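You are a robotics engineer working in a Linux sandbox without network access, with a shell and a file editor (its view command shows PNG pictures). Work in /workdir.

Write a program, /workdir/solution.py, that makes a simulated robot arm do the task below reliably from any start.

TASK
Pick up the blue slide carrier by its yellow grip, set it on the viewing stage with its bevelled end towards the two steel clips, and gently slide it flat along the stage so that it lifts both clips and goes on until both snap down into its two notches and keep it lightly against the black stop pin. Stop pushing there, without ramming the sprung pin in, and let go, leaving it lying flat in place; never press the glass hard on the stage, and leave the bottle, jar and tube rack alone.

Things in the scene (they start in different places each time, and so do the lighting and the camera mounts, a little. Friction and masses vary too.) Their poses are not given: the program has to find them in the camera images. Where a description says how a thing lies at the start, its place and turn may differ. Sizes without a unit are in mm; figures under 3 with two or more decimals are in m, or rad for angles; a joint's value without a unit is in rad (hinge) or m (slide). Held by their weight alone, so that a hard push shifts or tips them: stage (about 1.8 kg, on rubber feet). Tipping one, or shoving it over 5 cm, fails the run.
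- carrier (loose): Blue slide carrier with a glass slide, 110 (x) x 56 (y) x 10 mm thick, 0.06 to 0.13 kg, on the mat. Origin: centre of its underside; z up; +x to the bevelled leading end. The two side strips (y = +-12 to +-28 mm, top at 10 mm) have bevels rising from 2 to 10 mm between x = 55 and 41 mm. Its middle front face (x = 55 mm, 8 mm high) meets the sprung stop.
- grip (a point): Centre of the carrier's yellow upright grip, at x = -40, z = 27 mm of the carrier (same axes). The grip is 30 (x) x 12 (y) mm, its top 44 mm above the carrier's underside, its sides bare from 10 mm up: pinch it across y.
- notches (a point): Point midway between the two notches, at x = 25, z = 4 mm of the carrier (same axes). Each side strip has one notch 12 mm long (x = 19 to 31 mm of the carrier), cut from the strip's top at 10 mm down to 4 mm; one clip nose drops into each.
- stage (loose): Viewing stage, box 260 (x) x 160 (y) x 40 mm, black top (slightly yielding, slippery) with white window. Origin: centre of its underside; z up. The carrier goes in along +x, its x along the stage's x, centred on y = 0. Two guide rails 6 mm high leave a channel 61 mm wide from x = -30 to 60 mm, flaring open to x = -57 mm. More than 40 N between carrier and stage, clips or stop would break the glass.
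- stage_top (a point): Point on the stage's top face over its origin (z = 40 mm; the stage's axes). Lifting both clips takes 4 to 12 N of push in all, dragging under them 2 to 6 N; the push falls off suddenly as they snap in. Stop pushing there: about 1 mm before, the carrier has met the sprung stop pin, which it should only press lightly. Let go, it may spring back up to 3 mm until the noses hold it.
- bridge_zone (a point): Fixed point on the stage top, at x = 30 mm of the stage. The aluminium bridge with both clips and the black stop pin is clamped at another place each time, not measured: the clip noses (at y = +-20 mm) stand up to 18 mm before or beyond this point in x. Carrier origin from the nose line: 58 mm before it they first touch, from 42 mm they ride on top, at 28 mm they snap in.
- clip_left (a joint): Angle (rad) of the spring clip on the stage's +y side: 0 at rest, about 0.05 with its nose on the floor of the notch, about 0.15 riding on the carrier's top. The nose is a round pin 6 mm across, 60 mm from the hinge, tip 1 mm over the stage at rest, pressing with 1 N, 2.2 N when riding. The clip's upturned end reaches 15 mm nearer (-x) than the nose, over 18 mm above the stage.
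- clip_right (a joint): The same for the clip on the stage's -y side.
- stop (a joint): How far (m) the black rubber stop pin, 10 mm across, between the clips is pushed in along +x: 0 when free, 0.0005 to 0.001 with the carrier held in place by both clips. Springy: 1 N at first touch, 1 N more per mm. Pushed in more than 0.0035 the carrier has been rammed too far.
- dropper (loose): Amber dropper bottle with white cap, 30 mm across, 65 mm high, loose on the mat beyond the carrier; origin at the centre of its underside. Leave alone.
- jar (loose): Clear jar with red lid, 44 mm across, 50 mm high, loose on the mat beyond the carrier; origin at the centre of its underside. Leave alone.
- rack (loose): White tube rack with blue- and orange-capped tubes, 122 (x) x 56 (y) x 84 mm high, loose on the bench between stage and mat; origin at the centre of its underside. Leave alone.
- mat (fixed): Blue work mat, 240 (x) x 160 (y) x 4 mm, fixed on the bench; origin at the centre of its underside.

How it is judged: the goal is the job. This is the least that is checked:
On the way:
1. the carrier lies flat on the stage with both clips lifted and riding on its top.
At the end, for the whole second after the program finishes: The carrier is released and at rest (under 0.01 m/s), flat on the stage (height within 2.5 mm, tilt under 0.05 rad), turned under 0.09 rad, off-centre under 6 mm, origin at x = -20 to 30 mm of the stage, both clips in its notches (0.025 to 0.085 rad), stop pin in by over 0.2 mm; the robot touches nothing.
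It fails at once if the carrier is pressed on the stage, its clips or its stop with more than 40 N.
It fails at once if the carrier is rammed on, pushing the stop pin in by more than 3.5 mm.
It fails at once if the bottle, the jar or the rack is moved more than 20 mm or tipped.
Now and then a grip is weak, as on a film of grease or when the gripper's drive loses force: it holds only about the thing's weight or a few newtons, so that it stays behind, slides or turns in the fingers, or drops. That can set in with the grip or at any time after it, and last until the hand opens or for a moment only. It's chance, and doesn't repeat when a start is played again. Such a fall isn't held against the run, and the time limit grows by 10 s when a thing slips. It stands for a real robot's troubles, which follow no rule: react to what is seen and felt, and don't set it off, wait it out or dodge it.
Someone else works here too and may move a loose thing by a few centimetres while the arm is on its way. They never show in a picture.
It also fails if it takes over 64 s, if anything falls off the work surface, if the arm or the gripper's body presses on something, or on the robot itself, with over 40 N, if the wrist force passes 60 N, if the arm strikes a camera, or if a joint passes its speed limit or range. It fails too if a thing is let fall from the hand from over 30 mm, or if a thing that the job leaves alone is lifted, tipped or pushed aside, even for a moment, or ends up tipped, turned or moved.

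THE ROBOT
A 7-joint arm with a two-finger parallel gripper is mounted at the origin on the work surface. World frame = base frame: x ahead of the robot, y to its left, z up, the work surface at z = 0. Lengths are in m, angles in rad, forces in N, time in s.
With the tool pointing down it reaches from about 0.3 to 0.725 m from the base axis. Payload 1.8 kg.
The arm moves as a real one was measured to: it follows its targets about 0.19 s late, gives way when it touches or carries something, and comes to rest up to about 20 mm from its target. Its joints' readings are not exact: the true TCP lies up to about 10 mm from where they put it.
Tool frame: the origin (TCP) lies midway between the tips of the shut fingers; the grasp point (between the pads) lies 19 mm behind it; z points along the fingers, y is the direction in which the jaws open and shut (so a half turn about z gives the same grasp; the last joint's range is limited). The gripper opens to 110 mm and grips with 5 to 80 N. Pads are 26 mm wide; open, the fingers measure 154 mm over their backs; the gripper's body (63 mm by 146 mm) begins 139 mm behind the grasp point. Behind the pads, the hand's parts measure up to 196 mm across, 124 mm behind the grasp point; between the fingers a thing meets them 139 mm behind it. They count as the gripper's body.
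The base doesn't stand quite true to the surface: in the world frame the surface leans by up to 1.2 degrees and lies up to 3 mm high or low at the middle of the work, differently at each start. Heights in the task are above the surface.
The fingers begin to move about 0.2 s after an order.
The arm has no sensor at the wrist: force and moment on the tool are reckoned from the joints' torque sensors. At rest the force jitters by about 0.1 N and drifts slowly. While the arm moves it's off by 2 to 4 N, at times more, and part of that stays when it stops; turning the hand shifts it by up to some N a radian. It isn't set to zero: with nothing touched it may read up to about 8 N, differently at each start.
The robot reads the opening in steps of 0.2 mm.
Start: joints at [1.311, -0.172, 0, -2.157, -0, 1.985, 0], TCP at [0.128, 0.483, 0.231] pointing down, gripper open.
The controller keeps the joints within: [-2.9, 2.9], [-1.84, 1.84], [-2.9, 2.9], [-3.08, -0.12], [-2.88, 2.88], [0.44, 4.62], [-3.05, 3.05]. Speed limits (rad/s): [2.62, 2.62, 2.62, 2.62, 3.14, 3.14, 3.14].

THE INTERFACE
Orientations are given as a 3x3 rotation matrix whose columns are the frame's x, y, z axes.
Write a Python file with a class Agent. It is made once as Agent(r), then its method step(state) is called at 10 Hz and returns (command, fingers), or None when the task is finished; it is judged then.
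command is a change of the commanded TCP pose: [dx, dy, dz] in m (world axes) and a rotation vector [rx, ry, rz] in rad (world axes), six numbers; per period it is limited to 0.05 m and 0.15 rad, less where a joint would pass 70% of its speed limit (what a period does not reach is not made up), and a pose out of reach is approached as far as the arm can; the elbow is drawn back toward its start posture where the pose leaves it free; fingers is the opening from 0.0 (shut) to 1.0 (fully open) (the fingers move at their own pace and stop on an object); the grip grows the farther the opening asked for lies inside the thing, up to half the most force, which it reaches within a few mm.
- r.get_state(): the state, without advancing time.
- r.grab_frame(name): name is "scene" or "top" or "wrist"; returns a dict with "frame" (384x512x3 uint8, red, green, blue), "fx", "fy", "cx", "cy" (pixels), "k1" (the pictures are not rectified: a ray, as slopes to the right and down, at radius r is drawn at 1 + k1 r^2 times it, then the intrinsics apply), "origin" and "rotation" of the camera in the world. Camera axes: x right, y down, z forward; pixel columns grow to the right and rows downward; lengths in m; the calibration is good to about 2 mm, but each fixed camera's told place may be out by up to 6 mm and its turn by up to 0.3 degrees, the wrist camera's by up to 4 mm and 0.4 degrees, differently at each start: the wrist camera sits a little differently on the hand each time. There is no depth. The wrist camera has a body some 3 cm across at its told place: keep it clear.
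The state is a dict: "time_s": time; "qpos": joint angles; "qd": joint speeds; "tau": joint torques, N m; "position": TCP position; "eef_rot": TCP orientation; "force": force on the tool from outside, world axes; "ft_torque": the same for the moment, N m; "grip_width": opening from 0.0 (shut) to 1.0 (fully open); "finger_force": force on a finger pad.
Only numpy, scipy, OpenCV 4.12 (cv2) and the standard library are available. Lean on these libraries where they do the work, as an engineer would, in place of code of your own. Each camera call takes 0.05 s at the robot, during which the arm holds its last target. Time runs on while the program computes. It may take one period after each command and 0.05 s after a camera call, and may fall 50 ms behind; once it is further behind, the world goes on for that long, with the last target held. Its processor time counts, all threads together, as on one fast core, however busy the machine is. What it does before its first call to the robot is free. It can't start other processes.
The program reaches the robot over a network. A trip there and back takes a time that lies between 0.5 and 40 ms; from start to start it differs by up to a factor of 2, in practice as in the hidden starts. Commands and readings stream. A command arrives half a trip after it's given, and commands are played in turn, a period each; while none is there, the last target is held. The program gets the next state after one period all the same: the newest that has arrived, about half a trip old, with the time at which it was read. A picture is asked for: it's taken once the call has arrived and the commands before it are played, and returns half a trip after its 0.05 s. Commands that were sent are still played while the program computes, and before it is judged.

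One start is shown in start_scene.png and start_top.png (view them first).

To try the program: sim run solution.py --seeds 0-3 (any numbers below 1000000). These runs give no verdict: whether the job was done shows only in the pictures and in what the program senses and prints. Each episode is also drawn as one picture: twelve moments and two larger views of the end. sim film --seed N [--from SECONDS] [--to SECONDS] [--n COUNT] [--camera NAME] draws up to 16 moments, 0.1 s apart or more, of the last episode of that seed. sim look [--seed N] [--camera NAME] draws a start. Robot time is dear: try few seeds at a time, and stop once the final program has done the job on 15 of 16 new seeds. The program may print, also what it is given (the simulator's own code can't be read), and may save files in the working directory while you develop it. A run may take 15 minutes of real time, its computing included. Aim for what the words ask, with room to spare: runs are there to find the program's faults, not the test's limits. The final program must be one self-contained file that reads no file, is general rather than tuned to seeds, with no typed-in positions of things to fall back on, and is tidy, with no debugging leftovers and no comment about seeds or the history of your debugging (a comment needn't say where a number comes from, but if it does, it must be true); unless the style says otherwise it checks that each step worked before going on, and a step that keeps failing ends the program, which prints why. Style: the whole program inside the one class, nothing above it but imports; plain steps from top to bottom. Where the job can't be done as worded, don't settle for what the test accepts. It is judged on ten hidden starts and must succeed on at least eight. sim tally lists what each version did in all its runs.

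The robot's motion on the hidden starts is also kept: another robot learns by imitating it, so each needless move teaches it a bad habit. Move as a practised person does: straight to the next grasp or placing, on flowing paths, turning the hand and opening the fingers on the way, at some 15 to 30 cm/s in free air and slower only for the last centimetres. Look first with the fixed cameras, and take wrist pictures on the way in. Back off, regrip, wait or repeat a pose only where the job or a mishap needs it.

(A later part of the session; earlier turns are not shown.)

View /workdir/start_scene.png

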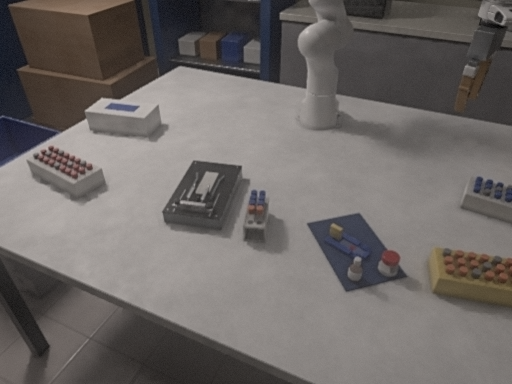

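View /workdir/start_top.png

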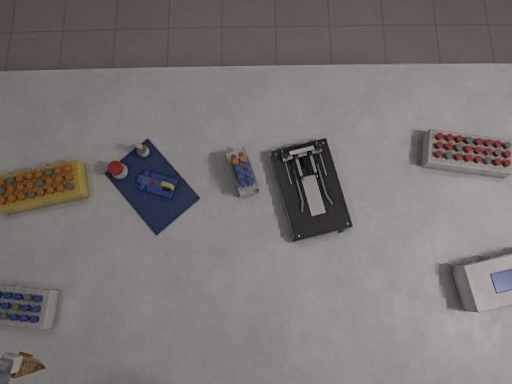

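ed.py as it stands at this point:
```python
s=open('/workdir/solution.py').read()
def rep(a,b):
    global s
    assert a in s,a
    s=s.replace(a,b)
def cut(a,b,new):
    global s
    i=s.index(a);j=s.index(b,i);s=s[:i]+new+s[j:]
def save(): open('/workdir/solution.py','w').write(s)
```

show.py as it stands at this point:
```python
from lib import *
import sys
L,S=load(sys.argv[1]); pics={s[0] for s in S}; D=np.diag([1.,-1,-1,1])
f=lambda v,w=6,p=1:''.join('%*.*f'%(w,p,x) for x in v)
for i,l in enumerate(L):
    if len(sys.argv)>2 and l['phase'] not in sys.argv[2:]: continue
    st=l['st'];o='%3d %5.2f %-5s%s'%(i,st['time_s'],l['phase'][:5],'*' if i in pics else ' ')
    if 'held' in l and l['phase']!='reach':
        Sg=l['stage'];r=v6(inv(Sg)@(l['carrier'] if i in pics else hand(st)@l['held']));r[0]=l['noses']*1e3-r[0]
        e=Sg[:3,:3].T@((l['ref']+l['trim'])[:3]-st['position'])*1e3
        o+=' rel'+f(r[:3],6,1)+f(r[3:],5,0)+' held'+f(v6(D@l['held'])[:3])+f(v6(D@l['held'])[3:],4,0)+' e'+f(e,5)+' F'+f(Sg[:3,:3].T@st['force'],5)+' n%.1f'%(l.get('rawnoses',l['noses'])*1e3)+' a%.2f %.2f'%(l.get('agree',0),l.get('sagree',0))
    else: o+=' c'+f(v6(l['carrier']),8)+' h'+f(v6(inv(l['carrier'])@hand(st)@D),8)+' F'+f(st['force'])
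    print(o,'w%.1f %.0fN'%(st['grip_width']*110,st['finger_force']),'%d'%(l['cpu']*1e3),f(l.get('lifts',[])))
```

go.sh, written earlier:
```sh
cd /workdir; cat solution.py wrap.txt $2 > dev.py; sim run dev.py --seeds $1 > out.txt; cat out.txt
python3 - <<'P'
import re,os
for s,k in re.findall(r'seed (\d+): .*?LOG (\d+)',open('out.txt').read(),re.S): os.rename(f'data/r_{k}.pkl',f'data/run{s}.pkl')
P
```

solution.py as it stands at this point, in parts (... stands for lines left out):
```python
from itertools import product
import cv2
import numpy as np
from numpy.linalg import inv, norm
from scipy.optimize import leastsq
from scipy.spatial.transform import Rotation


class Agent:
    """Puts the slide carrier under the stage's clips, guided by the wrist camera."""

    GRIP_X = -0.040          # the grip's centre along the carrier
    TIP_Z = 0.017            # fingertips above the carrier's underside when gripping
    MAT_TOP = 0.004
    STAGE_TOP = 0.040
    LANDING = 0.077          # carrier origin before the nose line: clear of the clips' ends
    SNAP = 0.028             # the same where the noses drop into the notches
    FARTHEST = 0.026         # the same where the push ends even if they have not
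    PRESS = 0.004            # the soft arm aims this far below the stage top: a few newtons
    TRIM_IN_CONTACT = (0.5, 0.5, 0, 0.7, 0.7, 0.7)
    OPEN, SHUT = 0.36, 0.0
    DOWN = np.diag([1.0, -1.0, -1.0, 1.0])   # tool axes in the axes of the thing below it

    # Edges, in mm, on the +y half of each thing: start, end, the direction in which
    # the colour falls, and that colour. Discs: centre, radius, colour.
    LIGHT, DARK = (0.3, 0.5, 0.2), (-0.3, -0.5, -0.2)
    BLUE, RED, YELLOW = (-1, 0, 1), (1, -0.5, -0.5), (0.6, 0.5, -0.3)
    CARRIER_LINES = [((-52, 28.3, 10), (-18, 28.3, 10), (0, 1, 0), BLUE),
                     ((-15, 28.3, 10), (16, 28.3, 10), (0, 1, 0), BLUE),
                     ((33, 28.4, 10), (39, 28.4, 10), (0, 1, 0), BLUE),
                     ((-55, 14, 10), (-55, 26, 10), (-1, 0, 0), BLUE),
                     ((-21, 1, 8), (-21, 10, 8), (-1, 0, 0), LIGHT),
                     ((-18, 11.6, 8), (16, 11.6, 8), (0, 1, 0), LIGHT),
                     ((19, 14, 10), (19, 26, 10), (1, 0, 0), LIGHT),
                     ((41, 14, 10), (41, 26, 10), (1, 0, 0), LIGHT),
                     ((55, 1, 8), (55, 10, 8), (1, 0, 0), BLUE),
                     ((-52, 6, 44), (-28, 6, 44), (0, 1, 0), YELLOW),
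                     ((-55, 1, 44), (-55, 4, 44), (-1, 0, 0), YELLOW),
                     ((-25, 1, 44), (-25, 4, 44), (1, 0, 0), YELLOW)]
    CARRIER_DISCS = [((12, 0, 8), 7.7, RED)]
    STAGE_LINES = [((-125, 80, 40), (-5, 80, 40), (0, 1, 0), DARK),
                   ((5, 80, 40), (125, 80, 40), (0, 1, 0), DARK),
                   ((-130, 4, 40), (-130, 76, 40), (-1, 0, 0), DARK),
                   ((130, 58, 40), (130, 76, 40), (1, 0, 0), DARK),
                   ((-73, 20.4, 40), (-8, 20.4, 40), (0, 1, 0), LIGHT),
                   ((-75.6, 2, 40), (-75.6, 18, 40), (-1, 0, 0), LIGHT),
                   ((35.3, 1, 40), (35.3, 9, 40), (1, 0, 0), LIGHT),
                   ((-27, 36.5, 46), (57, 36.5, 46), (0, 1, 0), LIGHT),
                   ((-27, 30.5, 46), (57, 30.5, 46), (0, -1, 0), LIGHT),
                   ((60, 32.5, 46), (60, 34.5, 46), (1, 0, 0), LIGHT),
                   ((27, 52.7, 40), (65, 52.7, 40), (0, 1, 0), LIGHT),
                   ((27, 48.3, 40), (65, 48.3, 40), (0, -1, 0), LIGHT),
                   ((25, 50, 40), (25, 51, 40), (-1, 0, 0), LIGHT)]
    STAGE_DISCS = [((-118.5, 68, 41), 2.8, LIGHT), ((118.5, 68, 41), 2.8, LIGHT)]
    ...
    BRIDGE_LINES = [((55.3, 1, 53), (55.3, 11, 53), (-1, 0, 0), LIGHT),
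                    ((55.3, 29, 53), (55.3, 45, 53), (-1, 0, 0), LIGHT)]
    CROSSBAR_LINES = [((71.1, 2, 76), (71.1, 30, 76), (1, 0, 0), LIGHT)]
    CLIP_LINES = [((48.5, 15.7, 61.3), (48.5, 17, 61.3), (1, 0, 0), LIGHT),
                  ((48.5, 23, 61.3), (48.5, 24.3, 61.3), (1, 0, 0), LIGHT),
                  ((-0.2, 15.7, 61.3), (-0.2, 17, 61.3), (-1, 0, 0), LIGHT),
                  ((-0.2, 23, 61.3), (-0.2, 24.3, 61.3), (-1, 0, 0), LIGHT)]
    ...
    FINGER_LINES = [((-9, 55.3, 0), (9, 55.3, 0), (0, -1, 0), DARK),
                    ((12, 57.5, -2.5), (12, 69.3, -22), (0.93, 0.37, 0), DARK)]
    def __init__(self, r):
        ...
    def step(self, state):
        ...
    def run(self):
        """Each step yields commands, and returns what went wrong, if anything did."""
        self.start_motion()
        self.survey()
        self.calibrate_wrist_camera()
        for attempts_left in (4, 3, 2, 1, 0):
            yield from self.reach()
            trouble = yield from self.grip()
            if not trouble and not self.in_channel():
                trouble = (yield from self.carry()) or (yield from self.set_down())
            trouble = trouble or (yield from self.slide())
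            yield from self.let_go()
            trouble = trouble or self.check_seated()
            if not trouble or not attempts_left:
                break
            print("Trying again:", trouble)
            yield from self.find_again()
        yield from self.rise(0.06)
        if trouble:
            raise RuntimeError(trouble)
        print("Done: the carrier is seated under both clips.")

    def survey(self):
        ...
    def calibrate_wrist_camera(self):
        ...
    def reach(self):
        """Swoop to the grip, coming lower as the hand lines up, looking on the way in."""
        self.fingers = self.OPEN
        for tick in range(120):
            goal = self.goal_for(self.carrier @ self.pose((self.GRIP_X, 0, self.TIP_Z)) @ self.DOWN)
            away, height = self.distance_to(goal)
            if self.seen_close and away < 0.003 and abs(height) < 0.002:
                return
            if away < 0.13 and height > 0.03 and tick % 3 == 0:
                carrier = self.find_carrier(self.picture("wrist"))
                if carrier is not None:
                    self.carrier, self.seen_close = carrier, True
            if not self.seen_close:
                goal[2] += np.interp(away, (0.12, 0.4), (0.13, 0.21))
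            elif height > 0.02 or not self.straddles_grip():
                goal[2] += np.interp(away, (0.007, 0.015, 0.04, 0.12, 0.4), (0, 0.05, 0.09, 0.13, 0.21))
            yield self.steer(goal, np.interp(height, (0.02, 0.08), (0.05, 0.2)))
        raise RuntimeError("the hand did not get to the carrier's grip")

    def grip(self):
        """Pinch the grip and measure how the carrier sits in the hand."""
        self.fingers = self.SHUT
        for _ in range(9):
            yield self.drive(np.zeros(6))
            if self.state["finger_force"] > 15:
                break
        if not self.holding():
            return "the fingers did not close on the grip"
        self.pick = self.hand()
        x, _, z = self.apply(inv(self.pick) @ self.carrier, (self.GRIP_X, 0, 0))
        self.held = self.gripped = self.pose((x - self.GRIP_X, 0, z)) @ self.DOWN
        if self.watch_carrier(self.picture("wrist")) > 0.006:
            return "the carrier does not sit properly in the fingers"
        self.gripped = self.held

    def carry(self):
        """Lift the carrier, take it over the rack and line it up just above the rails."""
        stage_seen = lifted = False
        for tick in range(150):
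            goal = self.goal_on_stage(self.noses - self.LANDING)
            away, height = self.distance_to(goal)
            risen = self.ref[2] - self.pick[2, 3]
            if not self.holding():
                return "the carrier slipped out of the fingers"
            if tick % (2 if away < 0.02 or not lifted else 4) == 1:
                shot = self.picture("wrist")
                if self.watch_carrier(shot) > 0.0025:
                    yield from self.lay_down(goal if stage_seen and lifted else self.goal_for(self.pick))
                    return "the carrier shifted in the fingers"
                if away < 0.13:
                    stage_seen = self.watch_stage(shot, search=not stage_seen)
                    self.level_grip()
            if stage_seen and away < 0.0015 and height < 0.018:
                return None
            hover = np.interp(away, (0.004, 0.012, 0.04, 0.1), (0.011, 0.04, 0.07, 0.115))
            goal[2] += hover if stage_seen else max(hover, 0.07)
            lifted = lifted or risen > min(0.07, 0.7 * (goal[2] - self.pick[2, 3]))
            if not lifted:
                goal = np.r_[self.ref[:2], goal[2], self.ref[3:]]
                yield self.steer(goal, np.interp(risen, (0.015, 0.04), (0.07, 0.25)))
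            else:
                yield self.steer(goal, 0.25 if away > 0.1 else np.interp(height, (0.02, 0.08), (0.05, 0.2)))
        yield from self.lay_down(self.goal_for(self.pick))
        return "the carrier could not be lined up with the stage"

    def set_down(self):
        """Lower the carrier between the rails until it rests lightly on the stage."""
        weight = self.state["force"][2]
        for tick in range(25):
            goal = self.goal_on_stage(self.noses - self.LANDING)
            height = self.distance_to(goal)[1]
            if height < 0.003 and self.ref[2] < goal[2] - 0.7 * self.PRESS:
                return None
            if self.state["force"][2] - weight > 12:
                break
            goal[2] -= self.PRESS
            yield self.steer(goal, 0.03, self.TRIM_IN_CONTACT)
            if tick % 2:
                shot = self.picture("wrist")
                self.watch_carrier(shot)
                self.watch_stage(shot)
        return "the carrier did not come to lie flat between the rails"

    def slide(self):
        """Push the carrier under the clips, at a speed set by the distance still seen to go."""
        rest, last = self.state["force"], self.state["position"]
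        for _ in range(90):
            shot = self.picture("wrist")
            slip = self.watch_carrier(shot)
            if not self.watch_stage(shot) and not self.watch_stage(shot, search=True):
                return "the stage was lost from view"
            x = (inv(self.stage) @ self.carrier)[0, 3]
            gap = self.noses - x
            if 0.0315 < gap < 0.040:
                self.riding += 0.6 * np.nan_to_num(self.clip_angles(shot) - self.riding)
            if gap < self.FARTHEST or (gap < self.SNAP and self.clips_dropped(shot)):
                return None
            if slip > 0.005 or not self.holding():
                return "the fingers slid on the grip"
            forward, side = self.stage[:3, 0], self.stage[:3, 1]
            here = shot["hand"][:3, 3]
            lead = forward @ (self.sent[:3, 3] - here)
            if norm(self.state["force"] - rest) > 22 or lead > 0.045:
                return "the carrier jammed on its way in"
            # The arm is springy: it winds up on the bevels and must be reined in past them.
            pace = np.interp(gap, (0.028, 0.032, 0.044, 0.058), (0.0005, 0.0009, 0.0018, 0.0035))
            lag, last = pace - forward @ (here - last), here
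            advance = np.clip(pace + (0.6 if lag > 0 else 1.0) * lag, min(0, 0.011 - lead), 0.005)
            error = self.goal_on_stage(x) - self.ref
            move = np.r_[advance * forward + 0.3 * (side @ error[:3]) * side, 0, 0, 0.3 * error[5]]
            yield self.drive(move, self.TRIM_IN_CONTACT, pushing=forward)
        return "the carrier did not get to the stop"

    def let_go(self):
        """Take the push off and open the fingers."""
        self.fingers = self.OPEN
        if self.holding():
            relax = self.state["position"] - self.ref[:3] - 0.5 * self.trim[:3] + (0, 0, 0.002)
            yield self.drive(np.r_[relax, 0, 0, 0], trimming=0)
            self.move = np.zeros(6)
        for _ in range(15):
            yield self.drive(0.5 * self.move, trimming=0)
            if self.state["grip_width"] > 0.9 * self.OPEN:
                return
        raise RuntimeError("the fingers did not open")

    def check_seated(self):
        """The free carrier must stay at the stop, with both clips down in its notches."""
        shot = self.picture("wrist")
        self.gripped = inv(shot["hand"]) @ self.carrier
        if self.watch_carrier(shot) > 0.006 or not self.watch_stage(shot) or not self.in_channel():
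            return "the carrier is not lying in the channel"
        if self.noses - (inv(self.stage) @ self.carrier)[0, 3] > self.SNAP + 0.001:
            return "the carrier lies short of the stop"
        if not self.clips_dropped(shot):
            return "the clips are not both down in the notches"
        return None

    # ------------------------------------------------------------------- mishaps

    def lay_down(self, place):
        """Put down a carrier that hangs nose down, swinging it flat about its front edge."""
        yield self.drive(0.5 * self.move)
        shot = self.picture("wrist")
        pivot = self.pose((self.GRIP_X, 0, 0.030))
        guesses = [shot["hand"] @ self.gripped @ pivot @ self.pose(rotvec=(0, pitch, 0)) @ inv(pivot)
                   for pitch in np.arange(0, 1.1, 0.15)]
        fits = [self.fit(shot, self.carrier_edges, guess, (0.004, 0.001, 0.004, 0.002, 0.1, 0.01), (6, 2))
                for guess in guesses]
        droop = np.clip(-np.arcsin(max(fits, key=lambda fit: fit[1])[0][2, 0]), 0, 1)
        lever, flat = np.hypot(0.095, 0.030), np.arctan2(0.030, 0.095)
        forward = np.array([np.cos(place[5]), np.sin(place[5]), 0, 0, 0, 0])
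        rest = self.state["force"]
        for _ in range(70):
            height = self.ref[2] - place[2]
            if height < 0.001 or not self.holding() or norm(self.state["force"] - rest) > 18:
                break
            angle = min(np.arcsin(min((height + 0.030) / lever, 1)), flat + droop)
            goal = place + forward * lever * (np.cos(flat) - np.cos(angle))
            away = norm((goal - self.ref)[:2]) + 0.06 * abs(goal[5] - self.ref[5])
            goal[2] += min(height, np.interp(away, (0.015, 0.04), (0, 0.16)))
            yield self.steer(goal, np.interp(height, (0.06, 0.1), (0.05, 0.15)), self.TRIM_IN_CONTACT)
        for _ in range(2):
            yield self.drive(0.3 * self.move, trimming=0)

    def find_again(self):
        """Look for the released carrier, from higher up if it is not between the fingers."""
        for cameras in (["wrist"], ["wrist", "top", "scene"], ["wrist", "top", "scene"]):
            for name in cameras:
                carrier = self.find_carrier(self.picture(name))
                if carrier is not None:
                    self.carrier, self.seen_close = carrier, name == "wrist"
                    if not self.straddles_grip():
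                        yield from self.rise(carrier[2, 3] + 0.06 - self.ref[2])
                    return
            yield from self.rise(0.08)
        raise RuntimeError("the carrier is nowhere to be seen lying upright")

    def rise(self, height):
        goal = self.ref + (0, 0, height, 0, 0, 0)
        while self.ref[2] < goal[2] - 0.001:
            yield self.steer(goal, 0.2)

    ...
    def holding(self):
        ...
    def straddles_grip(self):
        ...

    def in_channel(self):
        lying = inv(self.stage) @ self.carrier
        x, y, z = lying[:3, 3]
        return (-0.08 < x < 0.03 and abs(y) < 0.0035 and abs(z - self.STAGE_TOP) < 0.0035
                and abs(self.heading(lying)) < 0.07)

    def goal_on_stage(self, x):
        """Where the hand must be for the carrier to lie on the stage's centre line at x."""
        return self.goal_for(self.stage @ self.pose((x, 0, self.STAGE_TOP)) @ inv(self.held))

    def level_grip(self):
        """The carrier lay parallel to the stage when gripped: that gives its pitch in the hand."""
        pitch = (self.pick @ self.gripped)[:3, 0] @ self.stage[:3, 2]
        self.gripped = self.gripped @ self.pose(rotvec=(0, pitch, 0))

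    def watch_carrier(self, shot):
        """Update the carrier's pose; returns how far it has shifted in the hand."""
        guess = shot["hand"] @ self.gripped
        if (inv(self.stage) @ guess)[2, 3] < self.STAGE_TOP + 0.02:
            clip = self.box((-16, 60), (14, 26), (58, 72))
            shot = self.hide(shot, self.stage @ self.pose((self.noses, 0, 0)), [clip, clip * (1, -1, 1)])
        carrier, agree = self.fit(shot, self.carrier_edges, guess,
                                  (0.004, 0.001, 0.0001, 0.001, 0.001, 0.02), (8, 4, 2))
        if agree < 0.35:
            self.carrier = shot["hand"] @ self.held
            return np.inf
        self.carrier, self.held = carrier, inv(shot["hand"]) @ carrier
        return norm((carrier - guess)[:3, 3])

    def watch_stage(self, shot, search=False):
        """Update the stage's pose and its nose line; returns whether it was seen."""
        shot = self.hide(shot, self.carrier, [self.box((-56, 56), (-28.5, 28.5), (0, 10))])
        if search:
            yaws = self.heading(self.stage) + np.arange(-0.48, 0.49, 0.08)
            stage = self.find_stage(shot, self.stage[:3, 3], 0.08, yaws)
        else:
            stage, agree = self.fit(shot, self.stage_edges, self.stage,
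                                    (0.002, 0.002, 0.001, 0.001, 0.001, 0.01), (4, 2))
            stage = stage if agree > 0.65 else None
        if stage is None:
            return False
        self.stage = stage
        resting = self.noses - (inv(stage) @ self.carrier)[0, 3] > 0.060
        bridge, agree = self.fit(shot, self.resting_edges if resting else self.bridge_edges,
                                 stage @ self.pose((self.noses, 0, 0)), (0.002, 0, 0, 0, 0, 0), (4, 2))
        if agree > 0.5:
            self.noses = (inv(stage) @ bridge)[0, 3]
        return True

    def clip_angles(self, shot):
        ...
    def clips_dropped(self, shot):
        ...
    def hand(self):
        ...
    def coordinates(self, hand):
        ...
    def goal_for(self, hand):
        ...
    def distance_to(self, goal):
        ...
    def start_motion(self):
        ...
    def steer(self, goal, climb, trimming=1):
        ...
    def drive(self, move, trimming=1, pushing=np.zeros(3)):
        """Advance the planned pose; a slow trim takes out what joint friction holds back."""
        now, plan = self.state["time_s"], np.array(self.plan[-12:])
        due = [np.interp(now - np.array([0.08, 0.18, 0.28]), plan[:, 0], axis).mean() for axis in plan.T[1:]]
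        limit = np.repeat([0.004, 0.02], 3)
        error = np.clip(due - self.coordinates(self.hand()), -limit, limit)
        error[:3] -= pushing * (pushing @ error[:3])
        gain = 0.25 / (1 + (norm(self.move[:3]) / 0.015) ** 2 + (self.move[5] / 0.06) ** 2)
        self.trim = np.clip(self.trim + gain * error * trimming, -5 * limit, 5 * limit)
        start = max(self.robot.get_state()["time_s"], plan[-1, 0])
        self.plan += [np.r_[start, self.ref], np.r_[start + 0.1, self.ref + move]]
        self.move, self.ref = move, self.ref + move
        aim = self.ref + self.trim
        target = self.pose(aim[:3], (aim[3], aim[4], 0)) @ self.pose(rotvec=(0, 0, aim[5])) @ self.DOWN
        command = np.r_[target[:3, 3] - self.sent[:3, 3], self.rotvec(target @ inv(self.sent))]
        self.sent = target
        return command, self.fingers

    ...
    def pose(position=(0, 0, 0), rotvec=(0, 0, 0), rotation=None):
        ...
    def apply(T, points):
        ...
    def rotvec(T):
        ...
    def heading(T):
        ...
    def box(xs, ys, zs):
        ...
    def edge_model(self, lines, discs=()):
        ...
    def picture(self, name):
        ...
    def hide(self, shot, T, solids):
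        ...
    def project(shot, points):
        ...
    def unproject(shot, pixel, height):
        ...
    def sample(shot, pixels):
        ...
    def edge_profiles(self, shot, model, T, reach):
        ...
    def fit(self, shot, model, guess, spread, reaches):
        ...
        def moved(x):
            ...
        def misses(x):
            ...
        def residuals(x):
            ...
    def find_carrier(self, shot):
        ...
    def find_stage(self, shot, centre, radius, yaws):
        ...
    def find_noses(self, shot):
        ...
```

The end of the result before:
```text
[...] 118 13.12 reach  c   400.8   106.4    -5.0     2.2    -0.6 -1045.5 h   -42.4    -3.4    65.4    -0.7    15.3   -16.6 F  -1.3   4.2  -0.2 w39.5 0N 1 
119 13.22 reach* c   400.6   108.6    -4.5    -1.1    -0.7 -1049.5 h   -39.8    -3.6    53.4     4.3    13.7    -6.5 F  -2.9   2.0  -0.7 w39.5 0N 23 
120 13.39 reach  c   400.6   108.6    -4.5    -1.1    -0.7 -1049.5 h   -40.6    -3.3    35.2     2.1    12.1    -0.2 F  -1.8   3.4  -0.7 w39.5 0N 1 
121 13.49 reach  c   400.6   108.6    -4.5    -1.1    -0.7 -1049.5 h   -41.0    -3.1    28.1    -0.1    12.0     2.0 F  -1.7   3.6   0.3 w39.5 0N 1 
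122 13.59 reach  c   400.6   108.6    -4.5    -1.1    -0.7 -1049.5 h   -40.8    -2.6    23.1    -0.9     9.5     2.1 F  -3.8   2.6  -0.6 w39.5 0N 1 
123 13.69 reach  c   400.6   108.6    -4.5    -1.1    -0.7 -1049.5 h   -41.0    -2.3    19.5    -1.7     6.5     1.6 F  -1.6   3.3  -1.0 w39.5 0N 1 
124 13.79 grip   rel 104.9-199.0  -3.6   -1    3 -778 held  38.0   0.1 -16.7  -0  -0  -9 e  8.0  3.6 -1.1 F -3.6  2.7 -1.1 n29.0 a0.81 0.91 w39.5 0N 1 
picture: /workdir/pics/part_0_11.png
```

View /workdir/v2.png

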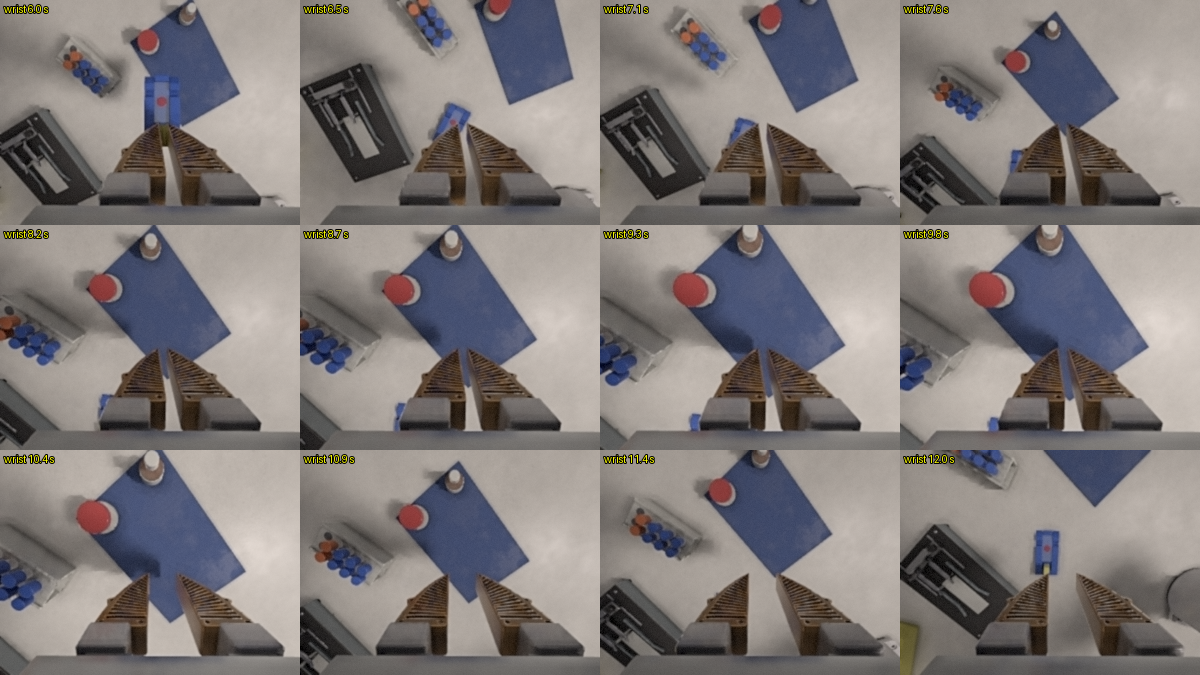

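```bash
cd /workdir; python3 - <<'E'
from ed import *
rep('TIP_Z = 0.017','TIP_Z = 0.019')
rep('''            yield from self.reach()
            trouble = yield from self.grip()
''','''            trouble = (yield from self.reach()) or (yield from self.grip())
''')
cut('''        self.fingers = self.OPEN
        for tick in range(120)''','    def grip(self)','''        self.fingers = self.OPEN
        rest, missed = self.state["force"][2], False
        for tick in range(100):
            back = 0 if self.seen_close else 0.02
            grasp = self.pose((self.GRIP_X - back, 0, self.TIP_Z)) @ self.DOWN
            goal = self.goal_for(self.carrier @ grasp)
            away, height = self.distance_to(goal)
            if self.seen_close and away < 0.003 and abs(height) < 0.002:
                return None
            if height < 0.09 and self.state["force"][2] - rest > 15:
                yield from self.rise(0.06)
                return "the fingers met something on the way down"
            if away < 0.13 and height > 0.03 and (missed or tick % 3 == 0):
                carrier = self.find_carrier(self.picture("wrist"))
                if carrier is not None:
                    self.carrier, self.seen_close = carrier, True
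                elif missed:
                    self.seen_close = False
                missed = carrier is None
            if not self.seen_close:
                goal[2] += np.interp(away, (0.12, 0.4), (0.13, 0.21))
            elif height > 0.02 or not self.straddles_grip():
                goal[2] += np.interp(away, (0.007, 0.015, 0.04, 0.12, 0.4), (0, 0.05, 0.09, 0.13, 0.21))
            goal[2] = min(goal[2], max(self.ref[2], self.carrier[2, 3] + 0.15))
            yield self.steer(goal, np.interp(height, (0.02, 0.08), (0.05, 0.2)))
        return "the hand did not get to the carrier's grip"

''')
rep('''            yield self.drive(np.zeros(6))
''','''            yield self.drive(np.zeros(6), trimming=0.3)
''')
rep('self.watch_stage(shot, search=not stage_seen)','self.watch_stage(shot)')
rep(' and not self.watch_stage(shot, search=True)','')
rep('''            slip = self.watch_carrier(shot)
            if not self.watch_stage(shot):
                return "the stage was lost from view"
''','''            slip = self.watch_carrier(shot, on_stage=True)
            if not self.watch_stage(shot):
                return "the stage was lost from view"
            if slip > 0.004 or inv(self.held)[2, 3] < 0.0135 or not self.holding():
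                return "the fingers slid on the grip"
''')
rep('''            if slip > 0.005 or not self.holding():
                return "the fingers slid on the grip"
''','')
cut('            error = self.goal_on_stage(x) - self.ref','            yield self.drive(move, self.TRIM','''            error = self.goal_on_stage(x) - self.ref - (0, 0, self.PRESS, 0, 0, 0)
            across = error[:3] - forward * (forward @ error[:3])
            move = np.r_[advance * forward + 0.3 * across, 0, 0, 0.3 * error[5]]
''')
rep('''            forward, side = self.stage[:3, 0], self.stage[:3, 1]
            here = shot["hand"][:3, 3]
''','''            forward, here = self.stage[:3, 0], shot["hand"][:3, 3]
''')
rep('PRESS = 0.004 ','PRESS = 0.003 ')
rep('if height < 0.003 and self.ref','if height < 0.004 and self.ref')
cut('''        for _ in range(15):
            yield self.drive(0.5''','    def check_seated','''        for _ in range(2):
            for _ in range(8):
                yield self.drive(0.5 * self.move, trimming=0)
                if self.state["grip_width"] > 0.9 * self.OPEN:
                    return
            self.fingers = self.AJAR   # the tips are caught between the side strips
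            yield from self.rise(0.015)
            self.fingers = self.OPEN
        raise RuntimeError("the fingers did not open")

''')
rep('OPEN, SHUT = 0.36, 0.0','OPEN, AJAR, SHUT = 0.36, 0.14, 0.0')
rep('''        self.gripped = inv(shot["hand"]) @ self.carrier
        if self.watch_carrier(shot) > 0.006 or not''','''        self.held = self.gripped = inv(shot["hand"]) @ self.carrier
        moved = self.watch_carrier(shot, on_stage=True)
        if moved > 0.006 or not''')
rep('''        droop = np.clip(-np.arcsin(max(fits, key=lambda fit: fit[1])[0][2, 0]), 0, 1)
''','''        hanging, agree = max(fits, key=lambda fit: fit[1])
        if agree < 0.25 and self.state["finger_force"] < 0.5:
            return
        droop = np.clip(-np.arcsin(hanging[2, 0]), 0, 1) if agree >= 0.25 else 1
''')
cut('        return (-0.08 < x < 0.03','\n    def goal_on_stage','''        under_clips = self.noses - x < 0.056
        return (-0.08 < x < 0.03 and abs(y) < 0.004 and abs(self.heading(lying)) < 0.08
                and abs(z - self.STAGE_TOP) < (0.008 if under_clips else 0.004))
''')
cut('    def watch_carrier','        if (inv(self.stage) @ guess)','''    def watch_carrier(self, shot, on_stage=False):
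        """Update the carrier's pose; returns how far it has shifted sideways in the hand."""
        guess = shot["hand"] @ self.pose(self.held[:3, 3], rotation=self.gripped[:3, :3])
        height = (inv(self.stage) @ guess)[2, 3] - self.STAGE_TOP
        if on_stage:
            guess[2, 3] -= height
''')
rep('if (inv(self.stage) @ guess)[2, 3] < self.STAGE_TOP + 0.02:','if abs(height) < 0.02:')
rep('return norm((carrier - guess)[:3, 3])','return norm((self.held - self.gripped)[:2, 3])')
rep('def watch_stage(self, shot, search=False)','def watch_stage(self, shot)')
cut('        if search:','        if stage is None:\n            return False','''        stage, agree = self.fit(shot, self.stage_edges, self.stage,
                                (0.002, 0.002, 0.001, 0.001, 0.001, 0.01), (4, 2))
        if agree < 0.75:
            yaws = self.heading(self.stage) + np.arange(-0.48, 0.49, 0.08)
            stage = self.find_stage(shot, self.stage[:3, 3], 0.08, yaws)
''')
rep('''        gain = 0.25 / (1 +''','''        gain = np.repeat([0.25, 0.17], 3) / (1 +''')
rep('(0.5, 0.5, 0, 0.7, 0.7, 0.7)','(0.5, 0.5, 0, 1, 1, 1)')
rep('''        goal = self.ref + (0, 0, height, 0, 0, 0)
''','''        goal = self.ref.copy()
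        goal[2] = self.state["position"][2] + height
''')
rep('carrier[2, 3] + 0.06 - self.ref[2]','carrier[2, 3] + 0.06 - self.state["position"][2]')
save()
w=open('wrap.txt').read()
w=w.replace("for l in s.log if l['phase'] in('slide','let_go')]","for l in s.log[-12:]]")
w=w.replace("    def step(s, st):","""    def find_carrier(s, shot):
        c=super().find_carrier(shot)
        if c is None: print('miss',len(s.log),'hand' in shot)
        return c
    def step(s, st):""")
open('wrap.txt','w').write(w)
E
bash go.sh 10 weak.txt; python3 show.py 10 | sed -n '88,200p' | cut -c1-190
```

```text
seed 10: ran (20.87 s)
  peaks : {'wrist_N': 6.25, 'joint_speed': 0.35}
    WEAK slide 10.7083
    Trying again: the fingers slid on the grip
    END t18.9 gap 27.7 mingap 27.0 y -2.2 z 40.1 yaw -0.001 nose 46.6 ride [0.153 0.164] clips [7.2 7.9]
    Done: the carrier is seated under both clips.
1 run
 87 10.07 set_d  rel  77.5  -0.1  50.6    2    3   -3 held  36.3   0.1 -16.7  -0  10   5 e  6.6  0.3 -5.5 F -0.6  5.3  3.0 n47.2 a0.98 0.99 w9.9 40N 2 
 88 10.18 set_d* rel  76.9  -0.2  49.9    2    2   -2 held  36.3   0.1 -16.6  -0  11   6 e  6.1  0.4 -7.7 F  0.3  4.4  2.0 n47.2 a0.95 0.98 w9.9 40N 34 
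 89 10.34 set_d  rel  76.5  -0.0  47.1    1    0   -0 held  36.3   0.1 -16.6  -0  11   6 e  5.6  0.3 -6.9 F  1.0  5.7  1.6 n47.2 a0.95 0.98 w9.9 40N 2 
 90 10.44 set_d* rel  76.6  -0.2  44.7    1    0   -2 held  36.3   0.1 -16.6  -0  10   4 e  5.7  0.4 -6.4 F  0.0  5.7  0.9 n47.1 a0.97 0.98 w9.9 40N 33 
 91 10.61 set_d  rel  76.8  -0.2  41.0    0    1   -2 held  36.3   0.1 -16.6  -0  10   4 e  5.8  0.3 -3.5 F  1.5  5.1  2.1 n47.1 a0.97 0.98 w9.9 40N 2 
 92 10.71 slide* rel  75.7   0.1  40.1    0   -1   -1 held  36.5   0.1 -16.1  -0  10   5 e 10.6  0.2 -2.4 F  1.6  4.0  3.6 n47.2 a0.97 0.98 w9.9 40N 54 
 93 10.93 slide* rel  75.2   0.3  40.0    0   -2   -2 held  36.4   0.1 -16.1  -0  10   4 e 14.7 -0.3 -2.3 F  0.9  3.6  5.4 n47.1 a0.97 1.00 w9.9 40N 21 
 94 11.10 slide* rel  74.0  -0.1  40.1    1   -5    1 held  36.5   0.2 -16.0   0  10   8 e 18.4  0.2 -2.3 F -0.6  4.7  4.5 n47.2 a0.98 1.00 w11.5 7N 25 
 95 11.27 slide* rel  71.6  -1.3  40.0    1   -6   -2 held  36.4   0.1 -16.1   0  11   8 e 20.1  1.4 -2.4 F -0.8  4.8  3.3 n47.3 a0.98 0.99 w12.0 1N 28 
 96 11.43 slide* rel  66.0  -1.7  40.1    2   -8   -9 held  36.5   0.0 -16.0  -0  10   3 e 17.6  1.9 -2.4 F  0.3  3.9  3.9 n46.6 a0.96 0.99 w12.0 1N 30 
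 97 11.60 slide* rel  60.8  -1.2  40.1    3  -10  -15 held  36.4  -0.1 -16.0  -0  10   2 e 14.0  1.5 -2.3 F  0.3  4.6  3.2 n46.8 a0.95 0.98 w12.0 1N 28 
 98 11.77 slide* rel  56.8  -0.5  40.1    4  -11  -16 held  36.3  -0.1 -15.9  -0  10   2 e 12.8  0.7 -2.3 F -0.4  4.8  3.2 n46.8 a0.96 0.98 w12.0 1N 29 
 99 11.93 slide* rel  56.0  -0.1  40.0    3  -11  -15 held  35.6  -0.1 -15.1  -0  10   3 e 15.3  0.3 -1.8 F -1.7  4.6  2.8 n46.8 a0.93 0.96 w12.0 1N 26 
100 12.10 slide* rel  55.8  -0.1  40.0    3  -10  -12 held  34.1  -0.1 -13.9   0  10   8 e 17.8  0.2 -1.2 F  0.0  4.5  3.8 n46.8 a0.99 0.97 w12.0 1N 22 
101 12.27 let_g* rel  56.0   0.0  40.1    3   -9  -19 held  30.6  -0.2 -12.6  -0  10  -0 e  3.0  0.3  2.1 F -0.3  2.3  2.0 n46.7 a0.99 0.97 w12.0 1N 27 
102 12.43 let_g  rel  51.6   0.1  39.0    4  -10  -18 held  30.6  -0.2 -12.6  -0  10  -0 e -1.6  0.2  3.2 F  0.9  2.8  3.5 n46.7 a0.99 0.97 w12.0 1N 1 
103 12.53 let_g  rel  51.1   0.4  38.7    4  -10  -18 held  30.6  -0.2 -12.6  -0  10  -0 e -2.1 -0.0  3.6 F -0.2  3.9  2.8 n46.7 a0.99 0.97 w12.0 1N 0 
104 12.63 let_g  rel  51.4   2.3  39.2    4  -10  -14 held  30.6  -0.2 -12.6  -0  10  -0 e -1.8 -1.8  3.1 F  1.5  4.2  4.4 n46.7 a0.99 0.97 w31.6 1N 1 
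105 12.73 reach* c   529.6   124.9    48.7     0.2    -2.8  -222.2 h   -26.1     2.1    11.1     2.6   -19.3    23.8 F   2.3   3.8   2.3 w38.6 0N 30 
106 12.90 reach  c   529.6   124.9    48.7     0.2    -2.8  -222.2 h   -26.4     2.6    11.1     2.4   -19.5    25.0 F   2.8   3.1   3.3 w39.5 0N 1 
107 13.00 reach  c   529.6   124.9    48.7     0.2    -2.8  -222.2 h   -26.5     2.5    11.0     2.1   -19.3    24.6 F   3.0   2.9   3.1 w39.5 0N 1 
108 13.10 reach  c   529.6   124.9    48.7     0.2    -2.8  -222.2 h   -27.5     2.4    11.2     0.8   -17.1    22.2 F   3.0   4.3   2.2 w39.5 0N 1 
109 13.20 reach  c   529.6   124.9    48.7     0.2    -2.8  -222.2 h   -29.0     2.0    12.1    -1.2   -14.0    19.9 F   2.5   3.5   3.3 w39.5 0N 1 
110 13.30 reach  c   529.6   124.9    48.7     0.2    -2.8  -222.2 h   -30.0     1.5    13.5    -2.9   -11.8    18.0 F   2.7   4.1   0.4 w39.5 0N 2 
111 13.40 reach  c   529.6   124.9    48.7     0.2    -2.8  -222.2 h   -30.8     0.7    15.0    -4.3   -10.4    15.8 F   2.9   4.8  -0.7 w39.5 0N 1 
112 13.50 reach  c   529.6   124.9    48.7     0.2    -2.8  -222.2 h   -31.4     0.1    16.4    -5.5    -9.1    13.3 F   3.7   5.4   1.3 w39.5 0N 1 
113 13.60 reach  c   529.6   124.9    48.7     0.2    -2.8  -222.2 h   -32.0    -0.4    17.6    -6.5    -8.0    11.1 F   3.3   4.8   2.2 w39.5 0N 1 
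114 13.70 reach  c   529.6   124.9    48.7     0.2    -2.8  -222.2 h   -32.6    -0.6    18.6    -7.4    -7.1     9.2 F   2.4   4.8   1.2 w39.5 0N 1 
115 13.80 reach  c   529.6   124.9    48.7     0.2    -2.8  -222.2 h   -33.2    -0.6    19.3    -8.0    -6.3     7.6 F   3.4   3.8   1.9 w39.5 0N 1 
116 13.90 reach  c   529.6   124.9    48.7     0.2    -2.8  -222.2 h   -33.8    -0.4    19.8    -7.8    -5.4     6.0 F   4.6   4.0   2.0 w39.5 0N 1 
117 14.00 reach  c   529.6   124.9    48.7     0.2    -2.8  -222.2 h   -34.7     0.0    19.9    -7.0    -4.3     4.6 F   4.2   3.4   2.5 w39.5 0N 1 
118 14.10 reach  c   529.6   124.9    48.7     0.2    -2.8  -222.2 h   -35.8     0.3    19.8    -6.0    -3.0     3.3 F   4.4   4.4   1.1 w39.5 0N 1 
119 14.20 reach  c   529.6   124.9    48.7     0.2    -2.8  -222.2 h   -37.0     0.3    19.5    -5.2    -1.4     2.2 F   4.2   5.0   1.2 w39.5 0N 0 
120 14.30 grip   rel  64.4   2.1  47.2   -3    8  -33 held  30.6  -0.2 -12.6  -0  10  -0 e-10.3 -0.9  6.2 F  1.3  6.2  0.9 n46.7 a0.93 0.97 w39.5 0N 1 
121 14.40 grip   rel  65.6   1.9  46.9   -3    9  -34 held  30.6  -0.2 -12.6  -0  10  -0 e -9.2 -0.8  6.4 F  1.3  5.4  1.2 n46.7 a0.93 0.97 w39.5 0N 1 
122 14.50 grip   rel  66.4   1.7  46.9   -2   10  -35 held  30.6  -0.2 -12.6  -0  10  -0 e -8.4 -0.6  6.4 F  1.6  4.4  1.4 n46.7 a0.93 0.97 w39.5 0N 1 
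123 14.60 grip   rel  66.9   1.5  47.0   -2   10  -35 held  30.6  -0.2 -12.6  -0  10  -0 e -7.9 -0.4  6.4 F  2.0  4.7  0.9 n46.7 a0.93 0.97 w16.9 0N 1 
124 14.70 slide* rel  57.0   1.5  40.1   -2   -0  -30 held  40.8   0.1 -19.5  -0  -0   4 e -2.7 -1.2  5.4 F  1.7  5.5  0.7 n46.7 a0.96 1.00 w9.9 40N 40 
125 14.93 slide* rel  57.0   1.4  40.0   -2   -0  -30 held  40.9   0.1 -19.5  -0  -0   5 e  2.4 -1.8  4.8 F  1.5  6.0  0.7 n46.7 a0.98 1.00 w9.9 40N 28 
126 15.09 slide* rel  56.6   0.5  40.1   -2   -0  -32 held  40.8   0.2 -19.5  -0  -0   4 e  7.0 -1.4  4.4 F  1.8  6.9  1.0 n46.7 a0.92 0.97 w9.9 40N 18 
127 15.26 slide* rel  56.1  -0.4  40.0   -2   -0  -29 held  40.9   0.2 -19.5  -0  -0   8 e 11.4 -0.7  4.1 F -0.6  6.9  1.7 n46.7 a0.97 0.98 w9.9 40N 19 
128 15.43 slide* rel  55.7  -1.1  40.0   -2    0  -24 held  40.8   0.2 -19.6  -0  -0   8 e 15.6 -0.1  3.8 F -1.2  6.8 -0.6 n46.7 a0.98 0.99 w9.9 40N 30 
129 15.59 slide* rel  55.2  -1.3  40.0   -1    2  -18 held  40.8   0.2 -19.7  -0   0   8 e 19.8  0.2  3.6 F -2.8  5.9  1.5 n46.8 a0.99 0.99 w9.9 40N 26 
130 15.76 slide* rel  53.7  -1.5  40.1   -1    6  -16 held  40.8   0.2 -19.8  -0   0   7 e 22.3  0.2  3.2 F -2.4  5.8  2.3 n46.8 a0.98 0.97 w9.9 40N 18 
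131 15.93 slide* rel  50.9  -1.6  40.1   -1    8  -12 held  40.8   0.2 -19.8  -0  -0   7 e 21.7  0.2  3.1 F -4.8  3.9  2.5 n46.9 a0.97 0.99 w9.9 40N 27 
132 16.09 slide* rel  48.0  -1.7  40.0   -2    9   -9 held  40.8   0.2 -19.8  -0   0   9 e 20.5  0.2  3.1 F -5.0  5.2  3.5 n46.8 a0.97 0.98 w9.9 40N 33 
133 16.26 slide* rel  45.9  -1.8  40.1   -2    9   -9 held  40.8   0.2 -19.7  -0  -0   7 e 20.1  0.0  3.1 F -5.6  4.9  2.4 n46.9 a1.00 0.98 w9.9 40N 26 
134 16.43 slide* rel  44.5  -1.8  40.1   -1    9   -6 held  40.8   0.2 -19.7  -0  -0   7 e 20.7 -0.1  3.1 F -4.2  6.0  2.4 n46.9 a1.00 0.97 w9.9 40N 29 
135 16.59 slide* rel  43.5  -1.9  40.0   -1    8   -4 held  40.9   0.2 -19.7  -0  -0   7 e 22.0 -0.2  3.1 F -5.2  5.6  2.8 n46.8 a0.97 0.99 w9.9 40N 30 
136 16.76 slide* rel  41.9  -2.0  40.0   -1    8   -4 held  40.9   0.2 -19.8  -0  -0   6 e 22.4 -0.4  3.1 F -4.7  6.6  3.2 n46.6 a0.96 0.97 w9.9 40N 32 
137 16.93 slide* rel  37.3  -2.1  40.0   -0    6   -3 held  40.9   0.2 -19.6  -0  -0   5 e 16.4 -0.4  3.2 F -2.1  6.1  2.3 n46.5 a0.97 0.95 w9.9 40N 49   16.2  16.9
138 17.09 slide* rel  33.6  -2.1  40.0    0    5   -4 held  40.9   0.2 -19.6  -0  -0   5 e 11.1 -0.5  3.3 F -2.8  5.3  0.8 n46.6 a0.97 0.96 w9.9 40N 43   14.9  16.5
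139 17.26 slide* rel  32.9  -2.1  40.0    1    4   -4 held  40.9   0.2 -19.5  -0  -0   4 e 11.6 -0.6  3.4 F -3.0  4.8  1.1 n46.5 a0.97 0.96 w9.9 40N 43   15.4  16.7
140 17.43 slide* rel  32.8  -2.1  40.1    1    4   -5 held  40.9   0.2 -19.5  -0  -0   4 e 13.1 -0.8  3.3 F -2.9  4.5  1.0 n46.5 a0.98 0.96 w9.9 40N 25   15.7  16.8
141 17.59 slide* rel  32.9  -2.2  40.0    1    4   -3 held  40.9   0.2 -19.6  -0  -0   5 e 14.6 -0.8  3.3 F -3.4  4.8  1.0 n46.5 a0.98 0.96 w9.9 40N 37   15.3  17.0
142 17.76 slide* rel  32.8  -2.2  40.1    1    5   -1 held  40.9   0.2 -19.6  -0  -0   5 e 16.1 -0.8  3.3 F -3.3  4.9  0.5 n46.5 a0.98 0.96 w9.9 40N 25   15.3  16.9
143 17.93 slide* rel  32.7  -2.3  40.1    1    5   -1 held  40.9   0.2 -19.7  -0   0   4 e 17.4 -0.9  3.2 F -3.1  5.0  0.2 n46.5 a0.99 0.96 w9.9 40N 31   15.7  16.1
144 18.09 slide* rel  32.3  -2.3  40.0    1    5    0 held  40.8   0.2 -19.7  -0  -0   4 e 18.1 -0.9  3.2 F -3.7  5.5  0.1 n46.6 a0.97 0.98 w9.9 40N 29   15.1  16.4
145 18.26 slide* rel  30.8  -2.3  40.0    1    4   -0 held  40.8   0.2 -19.7  -0   0   4 e 16.8 -1.1  3.2 F -1.1  6.5 -1.1 n46.7 a0.97 0.98 w9.9 40N 27   15.1  16.4
146 18.43 let_g* rel  27.0  -2.4  40.0    3   -0    0 held  40.8   0.2 -19.7  -0   0   4 e -4.3 -1.8  5.2 F -2.7  6.7  3.6 n46.6 a0.97 0.96 w9.9 40N 26    6.1   7.8
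147 18.59 let_g  rel  26.9  -2.3  40.0    3   -0    0 held  40.8   0.2 -19.7  -0   0   4 e -4.3 -1.8  5.3 F -3.2  6.4  3.0 n46.6 a0.97 0.96 w9.9 40N 0    6.1   7.8
148 18.69 let_g  rel  27.3  -2.4  39.8    3    0    1 held  40.8   0.2 -19.7  -0   0   4 e -3.9 -1.8  5.4 F  0.3  5.4  3.1 n46.6 a0.97 0.96 w9.9 40N 1    6.1   7.8
149 18.79 let_g  rel  28.6  -2.8  39.7    3    1    1 held  40.8   0.2 -19.7  -0   0   4 e -2.6 -1.3  5.5 F  1.1  3.5  2.7 n46.6 a0.97 0.96 w30.5 0N 0    6.1   7.8
150 18.89 rise * rel  27.7  -2.2  40.1    3   -0   -1 held  42.9   1.6 -19.5   1  -1   3 e -0.4 -0.2 13.1 F -0.7  4.8  2.3 n46.6 a0.89 0.97 w38.6 0N 25    7.2   7.9
151 19.06 rise   rel  28.4  -2.5  40.7    3   -1   -1 held  42.9   1.6 -19.5   1  -1   3 e  1.1  0.6 28.3 F  0.2  4.4  2.3 n46.6 a0.89 0.97 w39.5 0N 1    7.2   7.9
152 19.16 rise   rel  27.8  -2.3  42.1    4   -3   -1 held  42.9   1.6 -19.5   1  -1   3 e  0.9  0.5 42.8 F  1.2  4.2 -0.3 n46.6 a0.89 0.97 w39.5 0N 1    7.2   7.9
153 19.26 rise   rel  25.4  -1.2  47.6    8  -11   -1 held  42.9   1.6 -19.5   1  -1   3 e -0.8 -0.3 50.2 F  0.9  4.0  0.5 n46.6 a0.89 0.97 w39.5 0N 0    7.2   7.9
154 19.36 rise   rel  23.3  -0.4  58.6   11  -19   -1 held  42.9   1.6 -19.5   1  -1   3 e -2.2 -0.9 47.3 F  1.3  3.4 -0.8 n46.6 a0.89 0.97 w39.5 0N 1    7.2   7.9
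155 19.46 rise   rel  22.0  -0.0  73.9   12  -23   -1 held  42.9   1.6 -19.5   1  -1   3 e -3.0 -1.1 34.6 F  1.5  3.8 -0.1 n46.6 a0.89 0.97 w39.5 0N 0    7.2   7.9
156 19.56 -      rel  21.0   0.3  89.4   14  -26   -1 held  42.9   1.6 -19.5   1  -1   3 e -4.0 -1.4 19.3 F  0.5  4.2  0.4 n46.6 a0.89 0.97 w39.5 0N 0    7.2   7.9
```

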